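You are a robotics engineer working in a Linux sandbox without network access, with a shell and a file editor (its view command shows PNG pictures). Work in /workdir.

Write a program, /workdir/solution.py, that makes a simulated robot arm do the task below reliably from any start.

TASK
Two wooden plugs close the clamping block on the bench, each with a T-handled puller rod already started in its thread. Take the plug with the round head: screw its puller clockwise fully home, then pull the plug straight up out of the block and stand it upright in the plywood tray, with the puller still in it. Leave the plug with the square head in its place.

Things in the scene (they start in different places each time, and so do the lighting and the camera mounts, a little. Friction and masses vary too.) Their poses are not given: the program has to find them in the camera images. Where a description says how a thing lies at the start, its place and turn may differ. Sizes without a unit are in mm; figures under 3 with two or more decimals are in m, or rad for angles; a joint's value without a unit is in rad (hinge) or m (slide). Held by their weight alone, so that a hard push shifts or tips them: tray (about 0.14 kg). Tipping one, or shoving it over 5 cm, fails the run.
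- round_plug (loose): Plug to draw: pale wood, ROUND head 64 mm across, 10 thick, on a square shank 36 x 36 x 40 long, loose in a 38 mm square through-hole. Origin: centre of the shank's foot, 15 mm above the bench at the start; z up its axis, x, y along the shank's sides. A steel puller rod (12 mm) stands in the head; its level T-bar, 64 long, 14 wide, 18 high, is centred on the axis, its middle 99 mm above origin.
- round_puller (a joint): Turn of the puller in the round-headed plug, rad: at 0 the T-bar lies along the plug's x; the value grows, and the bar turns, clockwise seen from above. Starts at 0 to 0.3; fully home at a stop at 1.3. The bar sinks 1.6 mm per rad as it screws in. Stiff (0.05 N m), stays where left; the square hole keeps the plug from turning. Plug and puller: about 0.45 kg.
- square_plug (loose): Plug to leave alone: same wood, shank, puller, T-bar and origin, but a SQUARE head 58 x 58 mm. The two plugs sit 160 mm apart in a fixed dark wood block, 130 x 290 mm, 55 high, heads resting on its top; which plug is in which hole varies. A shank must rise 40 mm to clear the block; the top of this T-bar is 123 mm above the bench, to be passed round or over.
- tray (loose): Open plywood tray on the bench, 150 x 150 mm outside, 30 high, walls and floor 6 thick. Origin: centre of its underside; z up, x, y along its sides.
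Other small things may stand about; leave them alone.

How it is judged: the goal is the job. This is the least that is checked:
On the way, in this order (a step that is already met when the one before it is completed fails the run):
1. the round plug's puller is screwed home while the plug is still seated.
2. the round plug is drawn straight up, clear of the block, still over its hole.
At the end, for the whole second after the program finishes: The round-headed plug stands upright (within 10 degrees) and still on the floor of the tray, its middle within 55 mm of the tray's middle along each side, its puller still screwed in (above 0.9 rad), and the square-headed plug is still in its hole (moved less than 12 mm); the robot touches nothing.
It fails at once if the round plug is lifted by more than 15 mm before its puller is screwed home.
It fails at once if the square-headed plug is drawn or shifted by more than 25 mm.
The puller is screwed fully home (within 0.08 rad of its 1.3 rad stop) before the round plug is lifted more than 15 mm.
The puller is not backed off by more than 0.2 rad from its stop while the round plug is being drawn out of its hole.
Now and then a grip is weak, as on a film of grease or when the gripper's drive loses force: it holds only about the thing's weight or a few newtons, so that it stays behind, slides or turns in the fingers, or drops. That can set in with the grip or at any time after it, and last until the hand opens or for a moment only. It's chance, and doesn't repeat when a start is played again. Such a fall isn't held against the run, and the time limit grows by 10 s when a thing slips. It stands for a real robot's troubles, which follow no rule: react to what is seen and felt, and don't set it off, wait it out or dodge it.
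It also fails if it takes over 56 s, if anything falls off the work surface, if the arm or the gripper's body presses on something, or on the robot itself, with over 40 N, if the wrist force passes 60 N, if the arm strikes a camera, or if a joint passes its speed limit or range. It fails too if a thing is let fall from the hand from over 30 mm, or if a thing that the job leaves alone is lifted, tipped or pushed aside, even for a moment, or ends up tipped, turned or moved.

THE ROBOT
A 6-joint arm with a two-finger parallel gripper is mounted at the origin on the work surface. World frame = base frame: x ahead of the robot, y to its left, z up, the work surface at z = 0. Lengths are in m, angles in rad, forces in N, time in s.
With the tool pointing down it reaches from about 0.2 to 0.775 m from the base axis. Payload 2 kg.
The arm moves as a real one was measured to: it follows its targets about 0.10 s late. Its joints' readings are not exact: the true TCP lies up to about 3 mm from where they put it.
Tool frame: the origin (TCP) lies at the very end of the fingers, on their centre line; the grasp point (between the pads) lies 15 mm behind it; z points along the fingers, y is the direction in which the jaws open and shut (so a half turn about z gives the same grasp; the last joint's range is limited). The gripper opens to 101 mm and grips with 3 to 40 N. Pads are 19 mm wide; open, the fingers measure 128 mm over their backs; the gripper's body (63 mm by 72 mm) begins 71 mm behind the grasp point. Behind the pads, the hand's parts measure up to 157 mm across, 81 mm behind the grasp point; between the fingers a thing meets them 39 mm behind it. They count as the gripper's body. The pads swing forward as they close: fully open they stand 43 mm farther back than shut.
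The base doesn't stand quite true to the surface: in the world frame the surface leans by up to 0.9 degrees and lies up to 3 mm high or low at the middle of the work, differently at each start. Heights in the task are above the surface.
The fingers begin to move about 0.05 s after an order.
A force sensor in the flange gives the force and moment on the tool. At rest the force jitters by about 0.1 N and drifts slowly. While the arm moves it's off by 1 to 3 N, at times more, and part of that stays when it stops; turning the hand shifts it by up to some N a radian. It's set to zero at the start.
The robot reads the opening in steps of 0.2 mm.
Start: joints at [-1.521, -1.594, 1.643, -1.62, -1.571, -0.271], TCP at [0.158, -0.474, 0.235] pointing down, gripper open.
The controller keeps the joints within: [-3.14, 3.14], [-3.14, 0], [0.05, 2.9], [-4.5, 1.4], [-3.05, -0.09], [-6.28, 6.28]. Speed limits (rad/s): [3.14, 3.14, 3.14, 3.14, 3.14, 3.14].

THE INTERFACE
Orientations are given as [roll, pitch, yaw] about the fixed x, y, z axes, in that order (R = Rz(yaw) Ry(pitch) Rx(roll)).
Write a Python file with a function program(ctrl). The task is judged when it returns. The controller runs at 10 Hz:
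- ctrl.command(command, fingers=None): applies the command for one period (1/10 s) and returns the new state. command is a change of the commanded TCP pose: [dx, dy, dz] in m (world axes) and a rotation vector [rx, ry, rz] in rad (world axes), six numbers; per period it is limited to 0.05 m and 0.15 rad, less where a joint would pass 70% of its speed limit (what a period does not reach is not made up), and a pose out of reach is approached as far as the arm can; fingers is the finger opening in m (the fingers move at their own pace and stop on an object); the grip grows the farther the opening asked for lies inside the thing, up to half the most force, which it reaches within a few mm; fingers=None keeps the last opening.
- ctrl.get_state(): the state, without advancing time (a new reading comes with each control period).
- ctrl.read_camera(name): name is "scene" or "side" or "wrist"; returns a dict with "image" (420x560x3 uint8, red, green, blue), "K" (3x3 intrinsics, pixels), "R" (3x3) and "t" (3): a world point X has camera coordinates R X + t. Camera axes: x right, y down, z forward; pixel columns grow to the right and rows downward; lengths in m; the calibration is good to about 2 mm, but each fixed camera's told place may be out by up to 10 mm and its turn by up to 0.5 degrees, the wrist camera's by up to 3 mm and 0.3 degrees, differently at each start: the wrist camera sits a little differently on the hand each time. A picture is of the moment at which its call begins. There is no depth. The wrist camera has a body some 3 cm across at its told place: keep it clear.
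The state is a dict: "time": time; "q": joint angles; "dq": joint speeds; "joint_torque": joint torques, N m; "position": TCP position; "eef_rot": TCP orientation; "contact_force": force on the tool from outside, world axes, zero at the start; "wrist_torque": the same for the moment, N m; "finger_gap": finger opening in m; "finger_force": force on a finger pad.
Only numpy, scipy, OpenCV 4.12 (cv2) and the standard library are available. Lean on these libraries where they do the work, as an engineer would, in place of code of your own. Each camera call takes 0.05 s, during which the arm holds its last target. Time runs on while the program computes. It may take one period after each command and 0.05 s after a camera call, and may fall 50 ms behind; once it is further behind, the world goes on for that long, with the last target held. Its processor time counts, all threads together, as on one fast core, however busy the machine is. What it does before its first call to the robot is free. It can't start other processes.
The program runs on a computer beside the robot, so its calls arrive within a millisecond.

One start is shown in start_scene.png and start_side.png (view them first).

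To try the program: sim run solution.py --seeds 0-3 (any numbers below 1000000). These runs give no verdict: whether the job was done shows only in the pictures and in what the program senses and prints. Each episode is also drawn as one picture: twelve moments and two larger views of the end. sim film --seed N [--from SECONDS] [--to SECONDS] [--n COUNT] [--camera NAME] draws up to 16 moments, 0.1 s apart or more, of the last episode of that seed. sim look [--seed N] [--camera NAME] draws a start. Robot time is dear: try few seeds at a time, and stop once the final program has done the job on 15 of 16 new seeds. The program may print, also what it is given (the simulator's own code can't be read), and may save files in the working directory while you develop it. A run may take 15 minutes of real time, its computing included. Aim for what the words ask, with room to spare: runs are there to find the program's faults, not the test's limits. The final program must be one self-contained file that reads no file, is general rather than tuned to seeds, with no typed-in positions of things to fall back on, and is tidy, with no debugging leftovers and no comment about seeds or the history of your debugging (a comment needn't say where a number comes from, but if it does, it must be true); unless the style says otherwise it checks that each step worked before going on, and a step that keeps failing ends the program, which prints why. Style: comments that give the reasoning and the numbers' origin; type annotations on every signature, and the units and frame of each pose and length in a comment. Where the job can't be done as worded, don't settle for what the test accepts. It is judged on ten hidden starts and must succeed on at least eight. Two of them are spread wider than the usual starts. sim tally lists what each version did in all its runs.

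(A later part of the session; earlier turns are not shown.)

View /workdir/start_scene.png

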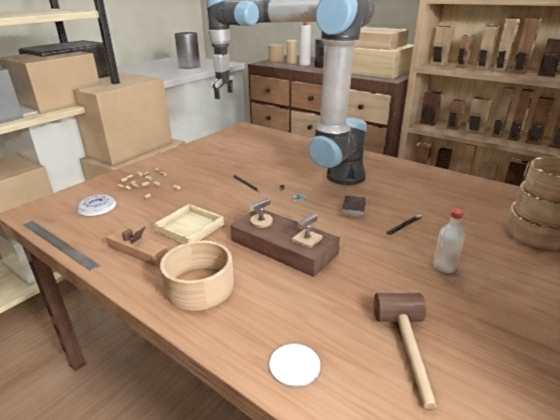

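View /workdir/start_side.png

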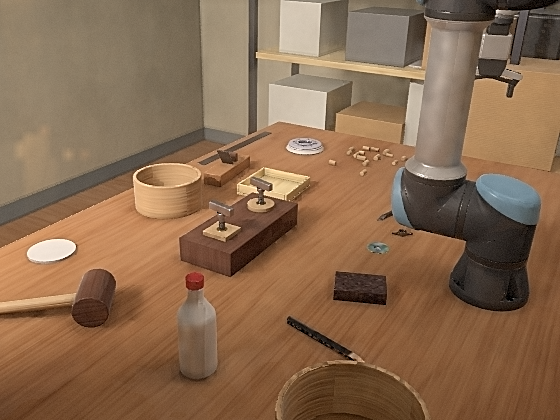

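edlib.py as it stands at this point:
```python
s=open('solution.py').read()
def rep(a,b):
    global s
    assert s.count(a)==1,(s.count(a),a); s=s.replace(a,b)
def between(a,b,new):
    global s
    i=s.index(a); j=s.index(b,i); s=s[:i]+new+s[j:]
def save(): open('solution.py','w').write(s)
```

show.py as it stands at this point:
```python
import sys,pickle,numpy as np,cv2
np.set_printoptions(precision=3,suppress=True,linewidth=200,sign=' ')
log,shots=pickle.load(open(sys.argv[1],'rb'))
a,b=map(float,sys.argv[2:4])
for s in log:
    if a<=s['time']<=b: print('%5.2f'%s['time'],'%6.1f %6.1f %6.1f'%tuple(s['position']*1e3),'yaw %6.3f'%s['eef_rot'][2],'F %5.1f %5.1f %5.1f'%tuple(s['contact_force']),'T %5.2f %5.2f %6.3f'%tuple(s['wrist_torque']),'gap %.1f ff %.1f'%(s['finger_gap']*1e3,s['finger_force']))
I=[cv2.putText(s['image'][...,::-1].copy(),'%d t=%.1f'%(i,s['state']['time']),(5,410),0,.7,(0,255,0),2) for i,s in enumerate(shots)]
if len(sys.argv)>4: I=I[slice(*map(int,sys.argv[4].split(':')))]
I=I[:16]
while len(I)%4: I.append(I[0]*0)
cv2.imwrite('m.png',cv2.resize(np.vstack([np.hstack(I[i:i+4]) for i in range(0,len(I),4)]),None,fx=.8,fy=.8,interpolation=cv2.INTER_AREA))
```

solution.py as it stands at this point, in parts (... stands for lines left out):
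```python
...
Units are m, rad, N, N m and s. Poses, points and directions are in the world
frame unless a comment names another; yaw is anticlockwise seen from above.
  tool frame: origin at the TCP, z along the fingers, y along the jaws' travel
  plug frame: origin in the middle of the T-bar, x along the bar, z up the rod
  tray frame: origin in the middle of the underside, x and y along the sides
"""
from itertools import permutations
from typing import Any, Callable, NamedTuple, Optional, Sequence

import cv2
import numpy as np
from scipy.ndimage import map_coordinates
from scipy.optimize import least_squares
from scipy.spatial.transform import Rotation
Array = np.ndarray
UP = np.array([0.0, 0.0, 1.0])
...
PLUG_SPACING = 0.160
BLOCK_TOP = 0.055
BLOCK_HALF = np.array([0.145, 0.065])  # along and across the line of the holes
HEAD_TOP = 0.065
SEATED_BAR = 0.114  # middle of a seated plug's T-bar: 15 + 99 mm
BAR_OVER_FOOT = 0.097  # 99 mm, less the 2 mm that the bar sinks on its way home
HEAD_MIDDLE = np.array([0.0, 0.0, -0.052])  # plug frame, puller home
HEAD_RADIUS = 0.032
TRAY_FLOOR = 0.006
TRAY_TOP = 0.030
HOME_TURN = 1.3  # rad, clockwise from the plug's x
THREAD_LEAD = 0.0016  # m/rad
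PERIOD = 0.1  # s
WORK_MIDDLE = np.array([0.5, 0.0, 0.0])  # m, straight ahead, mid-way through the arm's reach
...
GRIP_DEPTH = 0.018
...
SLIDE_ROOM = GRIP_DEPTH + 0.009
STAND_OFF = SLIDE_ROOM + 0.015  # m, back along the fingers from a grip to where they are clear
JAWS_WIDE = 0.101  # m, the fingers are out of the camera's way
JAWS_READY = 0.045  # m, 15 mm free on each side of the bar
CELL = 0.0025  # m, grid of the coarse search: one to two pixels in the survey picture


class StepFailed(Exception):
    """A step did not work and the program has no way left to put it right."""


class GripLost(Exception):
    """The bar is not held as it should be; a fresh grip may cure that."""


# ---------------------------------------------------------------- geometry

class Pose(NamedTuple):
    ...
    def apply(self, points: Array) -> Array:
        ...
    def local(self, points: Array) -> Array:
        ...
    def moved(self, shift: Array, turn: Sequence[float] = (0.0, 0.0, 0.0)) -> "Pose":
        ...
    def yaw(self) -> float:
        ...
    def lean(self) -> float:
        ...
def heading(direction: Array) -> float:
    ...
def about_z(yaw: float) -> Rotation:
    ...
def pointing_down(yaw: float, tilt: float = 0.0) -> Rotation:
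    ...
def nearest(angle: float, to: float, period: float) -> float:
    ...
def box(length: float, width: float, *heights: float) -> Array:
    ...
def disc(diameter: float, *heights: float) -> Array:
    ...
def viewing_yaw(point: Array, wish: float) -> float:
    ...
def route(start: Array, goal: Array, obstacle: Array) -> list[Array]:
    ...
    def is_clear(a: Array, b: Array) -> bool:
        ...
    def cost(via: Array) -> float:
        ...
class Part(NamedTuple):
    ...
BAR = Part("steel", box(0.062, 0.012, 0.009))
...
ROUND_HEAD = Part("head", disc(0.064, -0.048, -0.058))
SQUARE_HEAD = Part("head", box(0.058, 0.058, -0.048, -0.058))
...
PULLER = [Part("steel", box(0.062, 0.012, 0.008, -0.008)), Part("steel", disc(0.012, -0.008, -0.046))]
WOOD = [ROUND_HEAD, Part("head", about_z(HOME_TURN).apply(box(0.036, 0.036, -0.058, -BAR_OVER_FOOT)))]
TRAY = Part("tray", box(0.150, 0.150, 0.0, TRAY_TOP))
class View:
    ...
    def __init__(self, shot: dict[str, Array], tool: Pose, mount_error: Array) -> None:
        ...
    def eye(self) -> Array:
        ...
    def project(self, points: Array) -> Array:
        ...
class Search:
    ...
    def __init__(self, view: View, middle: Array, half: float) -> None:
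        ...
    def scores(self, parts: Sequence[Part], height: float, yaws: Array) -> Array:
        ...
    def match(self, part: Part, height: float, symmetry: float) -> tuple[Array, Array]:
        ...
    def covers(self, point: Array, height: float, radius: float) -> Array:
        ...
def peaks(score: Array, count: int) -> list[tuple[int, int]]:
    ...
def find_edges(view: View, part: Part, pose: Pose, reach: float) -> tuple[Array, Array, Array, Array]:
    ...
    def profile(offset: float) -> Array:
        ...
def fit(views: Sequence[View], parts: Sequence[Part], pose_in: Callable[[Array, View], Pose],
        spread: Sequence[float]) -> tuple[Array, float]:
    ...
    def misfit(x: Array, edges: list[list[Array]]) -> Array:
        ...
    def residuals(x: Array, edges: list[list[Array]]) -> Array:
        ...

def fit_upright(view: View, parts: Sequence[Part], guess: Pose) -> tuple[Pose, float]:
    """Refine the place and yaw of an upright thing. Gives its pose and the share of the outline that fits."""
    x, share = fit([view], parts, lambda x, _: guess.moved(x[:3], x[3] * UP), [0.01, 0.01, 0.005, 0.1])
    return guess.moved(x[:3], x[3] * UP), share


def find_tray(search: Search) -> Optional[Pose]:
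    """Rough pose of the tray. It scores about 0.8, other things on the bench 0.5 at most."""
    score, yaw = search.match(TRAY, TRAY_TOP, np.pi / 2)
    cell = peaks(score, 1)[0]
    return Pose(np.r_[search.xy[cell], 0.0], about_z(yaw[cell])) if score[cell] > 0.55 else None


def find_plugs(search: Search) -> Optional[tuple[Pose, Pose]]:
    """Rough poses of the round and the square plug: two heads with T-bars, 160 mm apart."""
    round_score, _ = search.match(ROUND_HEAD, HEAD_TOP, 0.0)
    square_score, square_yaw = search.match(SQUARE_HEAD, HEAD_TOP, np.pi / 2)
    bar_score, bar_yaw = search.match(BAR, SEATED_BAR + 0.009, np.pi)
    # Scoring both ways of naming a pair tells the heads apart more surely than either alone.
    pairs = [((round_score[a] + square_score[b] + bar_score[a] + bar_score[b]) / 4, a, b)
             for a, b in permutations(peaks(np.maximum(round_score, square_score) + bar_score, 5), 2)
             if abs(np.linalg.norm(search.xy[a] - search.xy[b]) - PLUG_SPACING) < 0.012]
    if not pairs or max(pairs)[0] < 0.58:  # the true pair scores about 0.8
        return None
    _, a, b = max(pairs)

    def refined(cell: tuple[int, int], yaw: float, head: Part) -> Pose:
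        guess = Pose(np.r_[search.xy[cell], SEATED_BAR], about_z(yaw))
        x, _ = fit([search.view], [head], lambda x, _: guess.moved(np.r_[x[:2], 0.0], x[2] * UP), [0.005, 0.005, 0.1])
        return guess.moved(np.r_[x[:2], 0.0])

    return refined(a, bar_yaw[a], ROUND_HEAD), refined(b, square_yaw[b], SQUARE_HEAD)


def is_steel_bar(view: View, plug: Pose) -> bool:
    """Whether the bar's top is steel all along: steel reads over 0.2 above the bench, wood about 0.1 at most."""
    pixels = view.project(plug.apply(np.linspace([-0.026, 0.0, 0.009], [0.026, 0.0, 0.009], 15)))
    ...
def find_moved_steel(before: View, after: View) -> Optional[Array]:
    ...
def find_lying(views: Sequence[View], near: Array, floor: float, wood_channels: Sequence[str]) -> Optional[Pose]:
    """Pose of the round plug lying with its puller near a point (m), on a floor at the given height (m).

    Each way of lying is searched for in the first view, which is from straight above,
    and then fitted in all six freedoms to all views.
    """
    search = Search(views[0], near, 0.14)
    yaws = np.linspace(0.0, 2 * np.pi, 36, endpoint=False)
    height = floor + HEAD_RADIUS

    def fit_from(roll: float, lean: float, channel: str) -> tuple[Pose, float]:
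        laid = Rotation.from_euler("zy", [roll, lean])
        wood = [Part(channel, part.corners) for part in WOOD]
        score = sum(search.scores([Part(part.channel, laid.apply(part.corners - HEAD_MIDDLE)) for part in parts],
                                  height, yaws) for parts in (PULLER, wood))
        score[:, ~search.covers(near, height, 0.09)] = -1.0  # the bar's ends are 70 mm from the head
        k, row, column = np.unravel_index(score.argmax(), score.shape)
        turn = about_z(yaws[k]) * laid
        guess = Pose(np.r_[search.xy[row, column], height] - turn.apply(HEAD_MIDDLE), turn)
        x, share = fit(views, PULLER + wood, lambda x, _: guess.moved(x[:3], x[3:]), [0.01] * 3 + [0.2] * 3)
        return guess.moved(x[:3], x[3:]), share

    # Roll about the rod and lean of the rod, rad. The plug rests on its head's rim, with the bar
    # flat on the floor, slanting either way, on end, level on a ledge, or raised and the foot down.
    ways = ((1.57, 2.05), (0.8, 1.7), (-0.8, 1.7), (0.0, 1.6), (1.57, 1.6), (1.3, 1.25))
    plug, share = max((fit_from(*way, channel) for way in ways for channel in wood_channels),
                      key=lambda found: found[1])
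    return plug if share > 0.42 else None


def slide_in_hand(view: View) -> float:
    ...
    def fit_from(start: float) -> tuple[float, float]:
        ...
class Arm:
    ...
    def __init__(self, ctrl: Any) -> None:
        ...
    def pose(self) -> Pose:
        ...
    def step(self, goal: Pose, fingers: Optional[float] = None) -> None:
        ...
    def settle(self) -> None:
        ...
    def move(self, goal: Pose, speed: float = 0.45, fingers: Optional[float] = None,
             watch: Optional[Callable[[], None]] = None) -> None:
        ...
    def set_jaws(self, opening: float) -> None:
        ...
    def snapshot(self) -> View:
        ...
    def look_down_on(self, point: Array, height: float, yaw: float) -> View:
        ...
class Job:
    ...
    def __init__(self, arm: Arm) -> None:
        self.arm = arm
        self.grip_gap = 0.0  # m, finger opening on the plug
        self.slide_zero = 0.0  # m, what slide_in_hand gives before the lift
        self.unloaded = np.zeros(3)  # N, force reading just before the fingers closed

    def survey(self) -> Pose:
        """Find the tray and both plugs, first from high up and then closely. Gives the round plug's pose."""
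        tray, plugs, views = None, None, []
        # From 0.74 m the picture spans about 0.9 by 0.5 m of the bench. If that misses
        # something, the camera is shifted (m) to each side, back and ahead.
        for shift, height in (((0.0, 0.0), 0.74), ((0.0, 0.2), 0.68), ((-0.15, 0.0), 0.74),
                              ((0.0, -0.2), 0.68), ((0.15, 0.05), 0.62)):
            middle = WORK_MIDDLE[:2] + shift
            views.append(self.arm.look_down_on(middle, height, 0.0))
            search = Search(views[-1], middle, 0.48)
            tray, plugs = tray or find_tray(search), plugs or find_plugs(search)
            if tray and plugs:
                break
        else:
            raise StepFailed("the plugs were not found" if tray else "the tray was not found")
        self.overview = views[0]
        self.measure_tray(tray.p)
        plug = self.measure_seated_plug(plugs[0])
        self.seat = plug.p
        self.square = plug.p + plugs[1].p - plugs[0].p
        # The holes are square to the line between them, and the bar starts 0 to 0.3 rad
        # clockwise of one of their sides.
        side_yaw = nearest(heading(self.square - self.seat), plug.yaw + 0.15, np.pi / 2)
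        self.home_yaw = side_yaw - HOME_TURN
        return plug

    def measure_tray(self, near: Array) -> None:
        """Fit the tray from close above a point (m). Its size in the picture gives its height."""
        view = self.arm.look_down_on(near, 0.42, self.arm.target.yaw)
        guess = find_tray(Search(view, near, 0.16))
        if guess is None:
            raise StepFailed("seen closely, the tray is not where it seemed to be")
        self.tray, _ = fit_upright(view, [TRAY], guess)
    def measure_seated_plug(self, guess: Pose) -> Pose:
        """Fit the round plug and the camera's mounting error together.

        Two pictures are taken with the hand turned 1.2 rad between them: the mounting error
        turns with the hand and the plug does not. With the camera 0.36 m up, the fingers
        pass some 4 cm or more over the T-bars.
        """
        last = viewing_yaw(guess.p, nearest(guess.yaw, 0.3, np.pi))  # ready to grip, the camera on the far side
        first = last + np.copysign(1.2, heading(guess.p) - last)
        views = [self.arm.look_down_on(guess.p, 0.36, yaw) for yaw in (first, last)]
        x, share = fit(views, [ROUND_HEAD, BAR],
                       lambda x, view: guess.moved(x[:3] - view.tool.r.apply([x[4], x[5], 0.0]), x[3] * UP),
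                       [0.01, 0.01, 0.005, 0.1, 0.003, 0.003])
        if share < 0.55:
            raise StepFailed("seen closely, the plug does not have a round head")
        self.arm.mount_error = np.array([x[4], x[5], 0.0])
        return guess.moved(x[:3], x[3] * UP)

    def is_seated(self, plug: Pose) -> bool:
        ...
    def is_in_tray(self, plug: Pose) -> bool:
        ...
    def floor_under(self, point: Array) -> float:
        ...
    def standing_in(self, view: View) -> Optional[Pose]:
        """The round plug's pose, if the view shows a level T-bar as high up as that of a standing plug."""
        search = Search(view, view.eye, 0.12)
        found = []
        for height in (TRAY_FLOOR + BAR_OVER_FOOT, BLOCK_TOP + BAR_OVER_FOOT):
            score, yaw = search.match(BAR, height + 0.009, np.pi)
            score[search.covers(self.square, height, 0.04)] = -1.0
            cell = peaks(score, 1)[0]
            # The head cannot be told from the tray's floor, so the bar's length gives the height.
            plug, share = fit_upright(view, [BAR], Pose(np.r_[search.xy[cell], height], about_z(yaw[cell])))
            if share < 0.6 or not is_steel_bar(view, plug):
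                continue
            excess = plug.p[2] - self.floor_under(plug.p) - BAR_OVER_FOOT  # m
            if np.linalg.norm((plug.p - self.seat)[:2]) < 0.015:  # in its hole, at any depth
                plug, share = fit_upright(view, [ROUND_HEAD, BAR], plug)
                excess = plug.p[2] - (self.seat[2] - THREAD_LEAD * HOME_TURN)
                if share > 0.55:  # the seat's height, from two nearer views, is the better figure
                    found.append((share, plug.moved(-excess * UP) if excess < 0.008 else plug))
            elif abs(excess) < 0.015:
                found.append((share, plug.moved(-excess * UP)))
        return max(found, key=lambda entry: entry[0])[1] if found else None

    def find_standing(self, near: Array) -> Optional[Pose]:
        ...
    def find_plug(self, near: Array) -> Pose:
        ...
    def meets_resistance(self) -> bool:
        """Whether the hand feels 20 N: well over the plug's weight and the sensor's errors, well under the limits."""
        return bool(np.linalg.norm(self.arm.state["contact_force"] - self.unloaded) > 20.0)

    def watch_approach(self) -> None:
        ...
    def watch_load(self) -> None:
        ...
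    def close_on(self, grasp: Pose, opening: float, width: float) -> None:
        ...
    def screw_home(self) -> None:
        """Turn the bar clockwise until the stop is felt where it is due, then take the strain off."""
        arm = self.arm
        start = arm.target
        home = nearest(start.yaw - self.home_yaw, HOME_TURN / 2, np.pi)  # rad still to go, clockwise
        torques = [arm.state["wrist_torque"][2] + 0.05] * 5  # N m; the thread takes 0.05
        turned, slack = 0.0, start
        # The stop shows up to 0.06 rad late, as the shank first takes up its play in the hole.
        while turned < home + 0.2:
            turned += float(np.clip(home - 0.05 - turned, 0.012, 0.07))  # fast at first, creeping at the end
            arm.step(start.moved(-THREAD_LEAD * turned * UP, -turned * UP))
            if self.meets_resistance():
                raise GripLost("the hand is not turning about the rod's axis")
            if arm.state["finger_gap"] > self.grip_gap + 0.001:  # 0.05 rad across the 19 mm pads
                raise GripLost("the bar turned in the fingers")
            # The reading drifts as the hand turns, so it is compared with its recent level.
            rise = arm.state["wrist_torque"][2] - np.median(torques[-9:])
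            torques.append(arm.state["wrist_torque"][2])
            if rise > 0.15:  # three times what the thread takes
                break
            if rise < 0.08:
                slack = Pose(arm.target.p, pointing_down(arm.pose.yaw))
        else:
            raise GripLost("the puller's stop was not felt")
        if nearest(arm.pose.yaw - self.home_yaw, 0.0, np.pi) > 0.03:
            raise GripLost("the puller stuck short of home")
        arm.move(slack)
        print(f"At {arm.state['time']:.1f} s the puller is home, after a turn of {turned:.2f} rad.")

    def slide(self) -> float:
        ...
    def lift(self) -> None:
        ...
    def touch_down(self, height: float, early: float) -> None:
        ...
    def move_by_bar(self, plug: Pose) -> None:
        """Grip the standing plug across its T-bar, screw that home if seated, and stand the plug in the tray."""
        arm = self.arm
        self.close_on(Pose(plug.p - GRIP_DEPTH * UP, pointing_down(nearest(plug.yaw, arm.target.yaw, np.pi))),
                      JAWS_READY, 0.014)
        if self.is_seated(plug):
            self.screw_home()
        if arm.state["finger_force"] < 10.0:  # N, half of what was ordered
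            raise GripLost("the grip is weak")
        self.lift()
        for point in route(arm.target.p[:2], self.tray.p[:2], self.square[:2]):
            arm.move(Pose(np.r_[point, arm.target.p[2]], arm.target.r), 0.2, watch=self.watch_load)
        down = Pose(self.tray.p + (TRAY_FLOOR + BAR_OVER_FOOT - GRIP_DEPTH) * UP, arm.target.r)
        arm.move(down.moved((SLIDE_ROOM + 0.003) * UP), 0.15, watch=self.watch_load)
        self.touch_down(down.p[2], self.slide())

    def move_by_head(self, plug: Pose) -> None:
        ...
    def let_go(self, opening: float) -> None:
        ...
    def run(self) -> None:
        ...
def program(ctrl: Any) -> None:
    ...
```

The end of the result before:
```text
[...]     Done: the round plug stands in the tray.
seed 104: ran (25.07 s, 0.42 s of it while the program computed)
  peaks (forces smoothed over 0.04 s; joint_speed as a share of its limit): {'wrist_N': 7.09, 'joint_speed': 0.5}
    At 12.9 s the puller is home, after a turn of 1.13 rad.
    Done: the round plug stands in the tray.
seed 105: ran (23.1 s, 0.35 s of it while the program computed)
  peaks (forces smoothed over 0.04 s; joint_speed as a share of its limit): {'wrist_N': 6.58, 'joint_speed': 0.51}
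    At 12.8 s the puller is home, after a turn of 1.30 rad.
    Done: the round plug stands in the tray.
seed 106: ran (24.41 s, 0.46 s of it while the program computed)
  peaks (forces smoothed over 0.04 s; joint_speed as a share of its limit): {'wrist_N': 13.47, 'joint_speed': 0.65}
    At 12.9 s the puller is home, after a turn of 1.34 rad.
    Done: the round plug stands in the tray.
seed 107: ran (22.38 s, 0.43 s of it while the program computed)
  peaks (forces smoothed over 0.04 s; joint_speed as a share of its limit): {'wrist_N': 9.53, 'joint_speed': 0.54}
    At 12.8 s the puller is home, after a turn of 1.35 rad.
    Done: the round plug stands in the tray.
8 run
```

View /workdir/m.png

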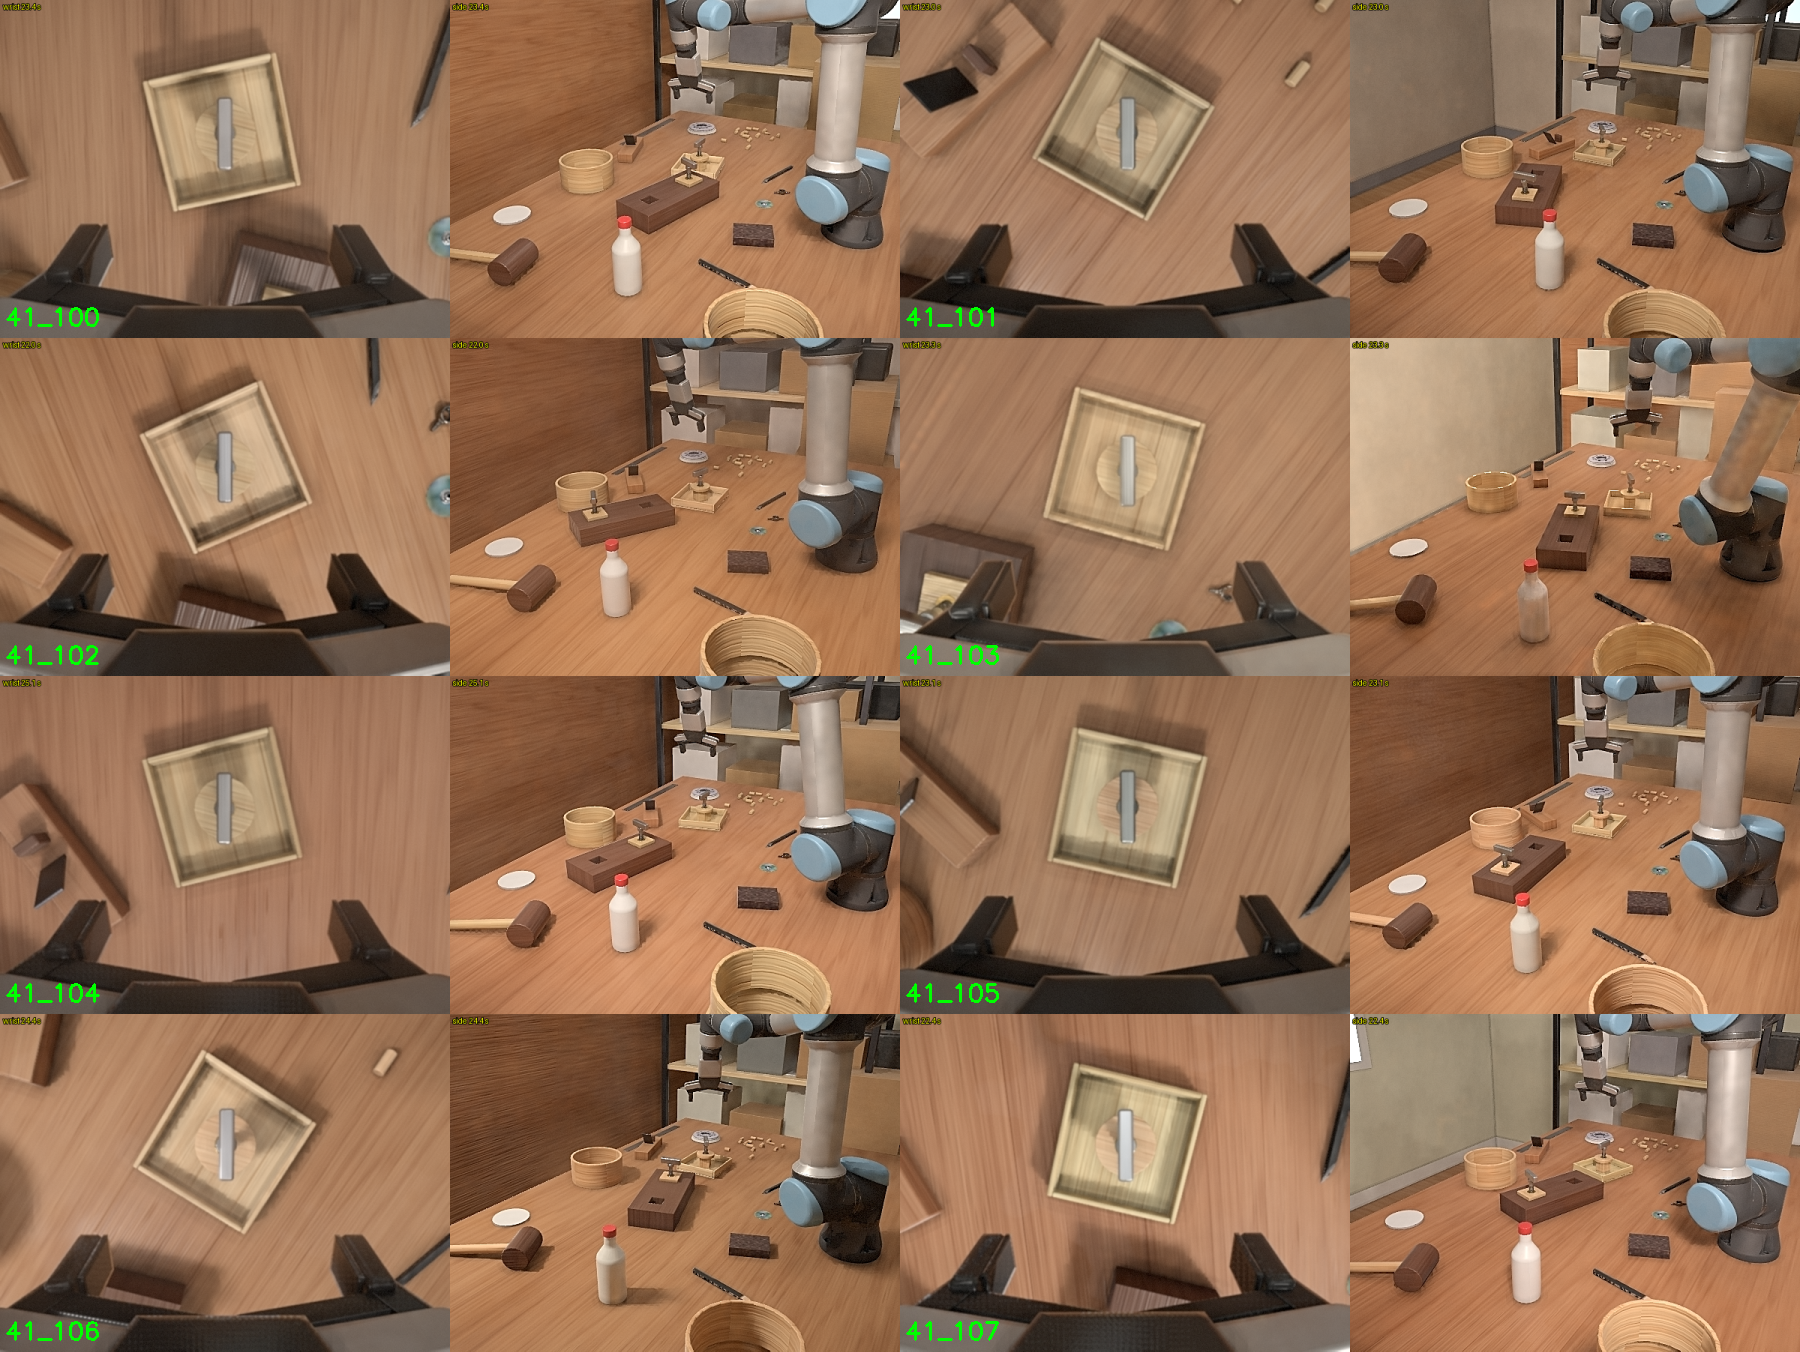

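```bash
cd /workdir; cat > ed6.py <<'E'
from edlib import *
between('def find_tray','    round_score, _','''def find_tray(search: Search) -> tuple[float, Pose]:
    """Score and rough pose of what looks most like the tray."""
    score, yaw = search.match(TRAY, TRAY_TOP, np.pi / 2)
    cell = peaks(score, 1)[0]
    return float(score[cell]), Pose(np.r_[search.xy[cell], 0.0], about_z(yaw[cell]))


def find_plugs(search: Search) -> tuple[float, list[Pose]]:
    """Score and rough poses of the round and the square plug: two heads with T-bars, 160 mm apart."""
''')
between('    if not pairs or max','    def refined','''    if not pairs:
        return 0.0, []
    score, a, b = max(pairs)

''')
rep("    return refined(a, bar_yaw[a], ROUND_HEAD), refined(b, square_yaw[b], SQUARE_HEAD)","    return float(score), [refined(a, bar_yaw[a], ROUND_HEAD), refined(b, square_yaw[b], SQUARE_HEAD)]")
rep("\n\n\nclass StepFailed",'''
# Scores of the coarse search: a thing in full view gets about 0.8, clutter up to about 0.5.
SURE, LIKELY = 0.72, 0.58


class StepFailed''')
rep("        tray, plugs, views = None, None, []\n","        views, trays, pairs = [], [], []\n")
between("            tray, plugs = tray or","        self.overview =",'''            trays.append(find_tray(search))
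            pairs.append(find_plugs(search))
            (tray_score, tray), (pair_score, plugs) = (max(found, key=itemgetter(0)) for found in (trays, pairs))
            if min(tray_score, pair_score) > SURE:
                break
        if min(tray_score, pair_score) < LIKELY:
            raise StepFailed("the tray was not found" if tray_score < LIKELY else "the plugs were not found")
''')
rep('''        guess = find_tray(Search(view, near, 0.16))
        if guess is None:''','''        score, guess = find_tray(Search(view, near, 0.16))
        if score < LIKELY:''')
rep("guess)\n    def measure_seated_plug","guess)\n\n    def measure_seated_plug")
rep("from typing import","from operator import itemgetter\nfrom typing import")
rep("key=lambda entry: entry[0]","key=itemgetter(0)")
rep("""wood_channels),
                      key=lambda found: found[1])""","wood_channels), key=itemgetter(1))")
rep('''        if share < 0.55:
            raise StepFailed("seen closely, the plug''','''        search = Search(views[-1], guess.p, 0.06)
        roundness, squareness = (search.match(head, HEAD_TOP, np.pi / 2)[0].max() for head in (ROUND_HEAD, SQUARE_HEAD))
        if share < 0.5 or roundness < squareness:
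            raise StepFailed("seen closely, the plug''')
rep("        self.grip_gap = 0.0","        self.homed = False  # whether the puller's stop has been felt\n        self.grip_gap = 0.0")
rep("        arm.move(slack)\n","        arm.move(slack)\n        self.homed = True\n")
rep("        if self.is_seated(plug):\n","        if not self.homed or self.is_seated(plug):\n")
rep("feels 20 N","feels 25 N"); rep("unloaded) > 20.0","unloaded) > 25.0")
rep("force reading just before the fingers closed","force reading of the empty hand just before the grip")
save()
E
python3 ed6.py; awk 'length>120' solution.py; cat > t6.py <<'E'
from solution import *
import pickle,glob
np.set_printoptions(precision=3,suppress=True)
mk=lambda s:View(s,Pose(s['state']['position'],Rotation.from_euler('xyz',s['state']['eef_rot'])),np.zeros(3))
for f in sorted(glob.glob('d/r_*'))[1:]:
    log,shots=pickle.load(open(f,'rb')); s=shots[1]; v=mk(s); S=Search(v,WORK_MIDDLE,.48)
    sc,P=find_plugs(S); out='%s tray %.2f pair %.2f |'%(f,find_tray(S)[0],sc)
    u=min(v.project(p.p-.05*UP)[0] for p in P)
    for off in (-30,-20,-10,5,40):
        c=max(0,int(u+off)); K=s['K'].copy(); K[0,2]-=c
        q,Q=find_plugs(Search(mk(dict(s,K=K,image=s['image'][:,c:])),WORK_MIDDLE,.48))
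        out+=' %.2f/%3.0f'%(q,max(np.linalg.norm(a.p-b.p) for a,b in zip(P,Q))*1e3 if Q else -1)
    S=Search(mk(shots[4]),P[0].p,.06)
    print(out,'| close',np.array([S.match(h,HEAD_TOP,1.57)[0].max() for h in (ROUND_HEAD,SQUARE_HEAD)]))
log,shots=pickle.load(open('d/r_514847.pkl','rb'));S=Search(mk(shots[8]),np.array([.486,.061]),.06)
print('square',[S.match(h,HEAD_TOP,1.57)[0].max() for h in (ROUND_HEAD,SQUARE_HEAD)])
E
python3 t6.py
```

```text
d/r_23290.pkl tray 0.84 pair 0.41 | 0.41/  0 0.41/  0 0.41/  0 0.41/  0 0.41/  0 | close [0.883 0.663]
d/r_23875.pkl tray 0.83 pair 0.82 | 0.82/  0 0.82/  0 0.66/  0 0.70/ 38 0.00/ -1 | close [0.842 0.731]
d/r_23877.pkl tray 0.83 pair 0.83 | 0.83/  0 0.82/  0 0.73/  0 0.00/ -1 0.00/ -1 | close [0.855 0.716]
d/r_23882.pkl tray 0.78 pair 0.84 | 0.84/  0 0.81/  0 0.68/  0 0.00/ -1 0.00/ -1 | close [0.879 0.748]
d/r_23883.pkl tray 0.81 pair 0.81 | 0.81/  0 0.73/  0 0.46/583 0.64/ 21 0.46/583 | close [0.849 0.761]
d/r_23892.pkl tray 0.75 pair 0.85 | 0.85/  0 0.85/  1 0.78/  2 0.67/  2 0.00/ -1 | close [0.867 0.727]
d/r_23893.pkl tray 0.82 pair 0.79 | 0.79/  0 0.75/  0 0.62/  0 0.61/ 34 0.00/ -1 | close [0.829 0.722]
d/r_23898.pkl tray 0.77 pair 0.84 | 0.84/  0 0.81/  0 0.53/347 0.00/ -1 0.00/ -1 | close [0.831 0.706]
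d/r_245288.pkl tray 0.90 pair 0.82 | 0.82/  0 0.81/  0 0.69/  0 0.00/ -1 0.00/ -1 | close [0.852 0.703]
d/r_32047.pkl tray 0.81 pair 0.85 | 0.85/  0 0.85/  0 0.71/  0 0.00/ -1 0.00/ -1 | close [0.855 0.751]
d/r_393124.pkl tray 0.83 pair 0.82 | 0.82/  0 0.82/  0 0.66/  0 0.70/ 39 0.00/ -1 | close [0.841 0.729]
d/r_408822.pkl tray 0.80 pair 0.82 | 0.82/  0 0.77/  0 0.65/  0 0.00/ -1 0.00/ -1 | close [0.846 0.725]
d/r_514847.pkl tray 0.79 pair 0.84 | 0.84/  0 0.80/  0 0.54/188 0.00/ -1 0.00/ -1 | close [0.849 0.748]
d/r_712038.pkl tray 0.86 pair 0.77 | 0.77/  0 0.66/  0 0.69/  0 0.48/359 0.00/ -1 | close [0.851 0.696]
d/r_837352.pkl tray 0.87 pair 0.80 | 0.79/  0 0.70/  0 0.00/ -1 0.00/ -1 0.00/ -1 | close [0.852 0.716]
d/r_868166.pkl tray 0.85 pair 0.86 | 0.84/  0 0.78/  0 0.00/ -1 0.66/ 37 0.64/319 | close [0.87  0.767]
d/r_955956.pkl tray 0.86 pair 0.82 | 0.82/  0 0.78/  0 0.65/  0 0.00/ -1 0.00/ -1 | close [0.845 0.7  ]
square [np.float32(0.7681937), np.float32(0.83671963)]
```

```bash
cd /workdir; python3 - <<'E'
from edlib import *
rep("gets about 0.8, clutter up to about 0.5.\nSURE, LIKELY = 0.72, 0.58","gets about 0.8, one half out of the picture\n# up to 0.7, and clutter about 0.5.\nSURE, LIKELY = 0.74, 0.58")
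save()
E
(cat solution.py rec.py; cat <<'E'
SURE=2
_a,_b=find_tray,find_plugs
def find_tray(s):
    r=_a(s); print('  T',r[0],r[1].p); return r
def find_plugs(s):
    r=_b(s); print('  P',r[0],[p.p for p in r[1]]); return r
E
) > dev.py; sim run dev.py --seeds 103 | tee o.txt; python3 show.py $(grep -o 'd/r_.*pkl' o.txt) 0 60 | awk '$10>7 || $10<-9'
```

```text
seed 103: ran (30.02 s, 1.88 s of it while the program computed)
  peaks (forces smoothed over 0.04 s; joint_speed as a share of its limit): {'wrist_N': 14.75, 'joint_speed': 0.69}
  printed:
      T 0.8352642059326172 [ 0.4225 -0.1925  0.    ]
      P 0.8367569446563721 [array([0.4378, 0.1809, 0.114 ]), array([0.4955, 0.0324, 0.114 ])]
      T 0.5906999707221985 [ 0.425 -0.185  0.   ]
      P 0.8359096646308899 [array([0.4392, 0.184 , 0.114 ]), array([0.4965, 0.0346, 0.114 ])]
      T 0.8408694267272949 [ 0.425 -0.195  0.   ]
      P 0.8261412382125854 [array([0.4392, 0.1784, 0.114 ]), array([0.4967, 0.0297, 0.114 ])]
      T 0.8336281776428223 [ 0.42  -0.195  0.   ]
      P 0.7386587262153625 [array([0.4352, 0.1807, 0.114 ]), array([0.4927, 0.0302, 0.114 ])]
      T 0.613645076751709 [ 0.43 -0.19  0.  ]
      P 0.8350762128829956 [array([0.4383, 0.1812, 0.114 ]), array([0.4957, 0.0323, 0.114 ])]
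      T 0.8467799425125122 [ 0.42   -0.1925  0.    ]
      fit ['tray'] [-0.0003  0.0001 -0.0023  0.0131] 1.00 [ 0.4197 -0.1924 -0.0023]
      fit ['head', 'steel'] [ 0.0027  0.0058  0.0013  0.0764  0.0031 -0.0019] 0.88 [0.4375 0.1848 0.1143]
    At 19.1 s the puller is home, after a turn of 1.09 rad.
      home: yaw-home -0.057 t=19.1
      slide 0.004374935794805835
      slide 0.005014127762592583
      slide 0.005724633535737485
      fit ['steel'] [-0.0008  0.0009 -0.0103 -0.0301] 0.96 [ 0.4194 -0.1927  0.0927]
      fit ['steel'] [-0.0008  0.0009 -0.0593 -0.0308] 0.97 [ 0.4194 -0.1927  0.0927]
    Done: the round plug stands in the tray.
    REC d/r_854717.pkl
seed 103 drawn, picture: /workdir/pics/film_42_103.png
1 run
17.23  440.4  186.5   96.4 yaw -0.700 F  -3.3  -1.8   7.6 T -0.78  1.04  0.033 gap 13.3 ff 19.5
17.32  440.4  186.5   96.3 yaw -0.770 F  -3.8  -1.8   7.3 T -0.84  1.14  0.048 gap 13.3 ff 19.6
17.43  440.4  186.5   96.2 yaw -0.834 F  -4.2  -2.6   7.9 T -0.87  1.23  0.049 gap 13.3 ff 19.6
17.52  440.4  186.5   96.1 yaw -0.873 F  -3.8  -2.0   8.5 T -0.90  1.27  0.044 gap 13.3 ff 19.7
17.62  440.4  186.5   96.1 yaw -0.890 F  -3.9  -2.6   8.4 T -0.90  1.29  0.057 gap 13.3 ff 19.7
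17.73  440.4  186.5   96.1 yaw -0.903 F  -3.5  -2.1   8.6 T -0.90  1.29  0.040 gap 13.3 ff 19.7
17.82  440.4  186.5   96.1 yaw -0.915 F  -3.8  -2.5   8.4 T -0.91  1.28  0.057 gap 13.3 ff 19.7
17.93  440.4  186.5   96.1 yaw -0.927 F  -4.2  -2.2   8.5 T -0.91  1.33  0.037 gap 13.3 ff 19.7
18.02  440.4  186.5   96.0 yaw -0.939 F  -3.9  -2.7   8.7 T -0.93  1.34  0.029 gap 13.3 ff 19.7
18.12  440.4  186.5   96.0 yaw -0.951 F  -4.4  -2.7   8.3 T -0.94  1.34  0.049 gap 13.3 ff 19.7
18.23  440.4  186.5   96.0 yaw -0.963 F  -4.1  -3.0   8.2 T -0.95  1.40  0.055 gap 13.3 ff 19.7
18.32  440.4  186.5   96.0 yaw -0.975 F  -4.0  -3.5   8.2 T -0.98  1.37  0.052 gap 13.3 ff 19.7
18.43  440.4  186.5   96.0 yaw -0.987 F  -4.3  -3.0   8.7 T -0.97  1.40  0.037 gap 13.3 ff 19.7
18.52  440.4  186.5   96.0 yaw -0.999 F  -4.3  -3.4   9.7 T -1.01  1.54  0.262 gap 13.3 ff 20.2
18.62  440.3  186.5   96.0 yaw -1.006 F  -5.1  -3.2   9.7 T -1.06  1.57  0.359 gap 13.3 ff 20.9
18.73  440.3  186.5   96.0 yaw -1.003 F  -4.8  -3.1   9.8 T -1.06  1.55  0.302 gap 13.3 ff 20.5
18.82  440.4  186.5   96.0 yaw -0.997 F  -4.8  -3.2   9.6 T -1.02  1.49  0.196 gap 13.3 ff 20.0
18.93  440.4  186.5   96.0 yaw -0.991 F  -4.7  -3.0   8.9 T -0.98  1.42  0.073 gap 13.3 ff 19.8
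19.02  440.4  186.5   96.0 yaw -0.987 F  -4.2  -2.5   8.8 T -0.93  1.34  0.019 gap 13.3 ff 19.8
19.12  440.4  186.5   96.0 yaw -0.986 F  -3.8  -2.6   8.7 T -0.94  1.33  0.020 gap 13.3 ff 19.7
26.18  419.6 -192.5   86.2 yaw -0.956 F  -2.8   1.5  11.5 T  0.34  1.06 -0.009 gap 13.3 ff 20.0
26.27  419.7 -192.6   86.2 yaw -0.956 F  -3.6   2.1  11.3 T  0.59  1.27  0.004 gap 13.3 ff 20.1
```

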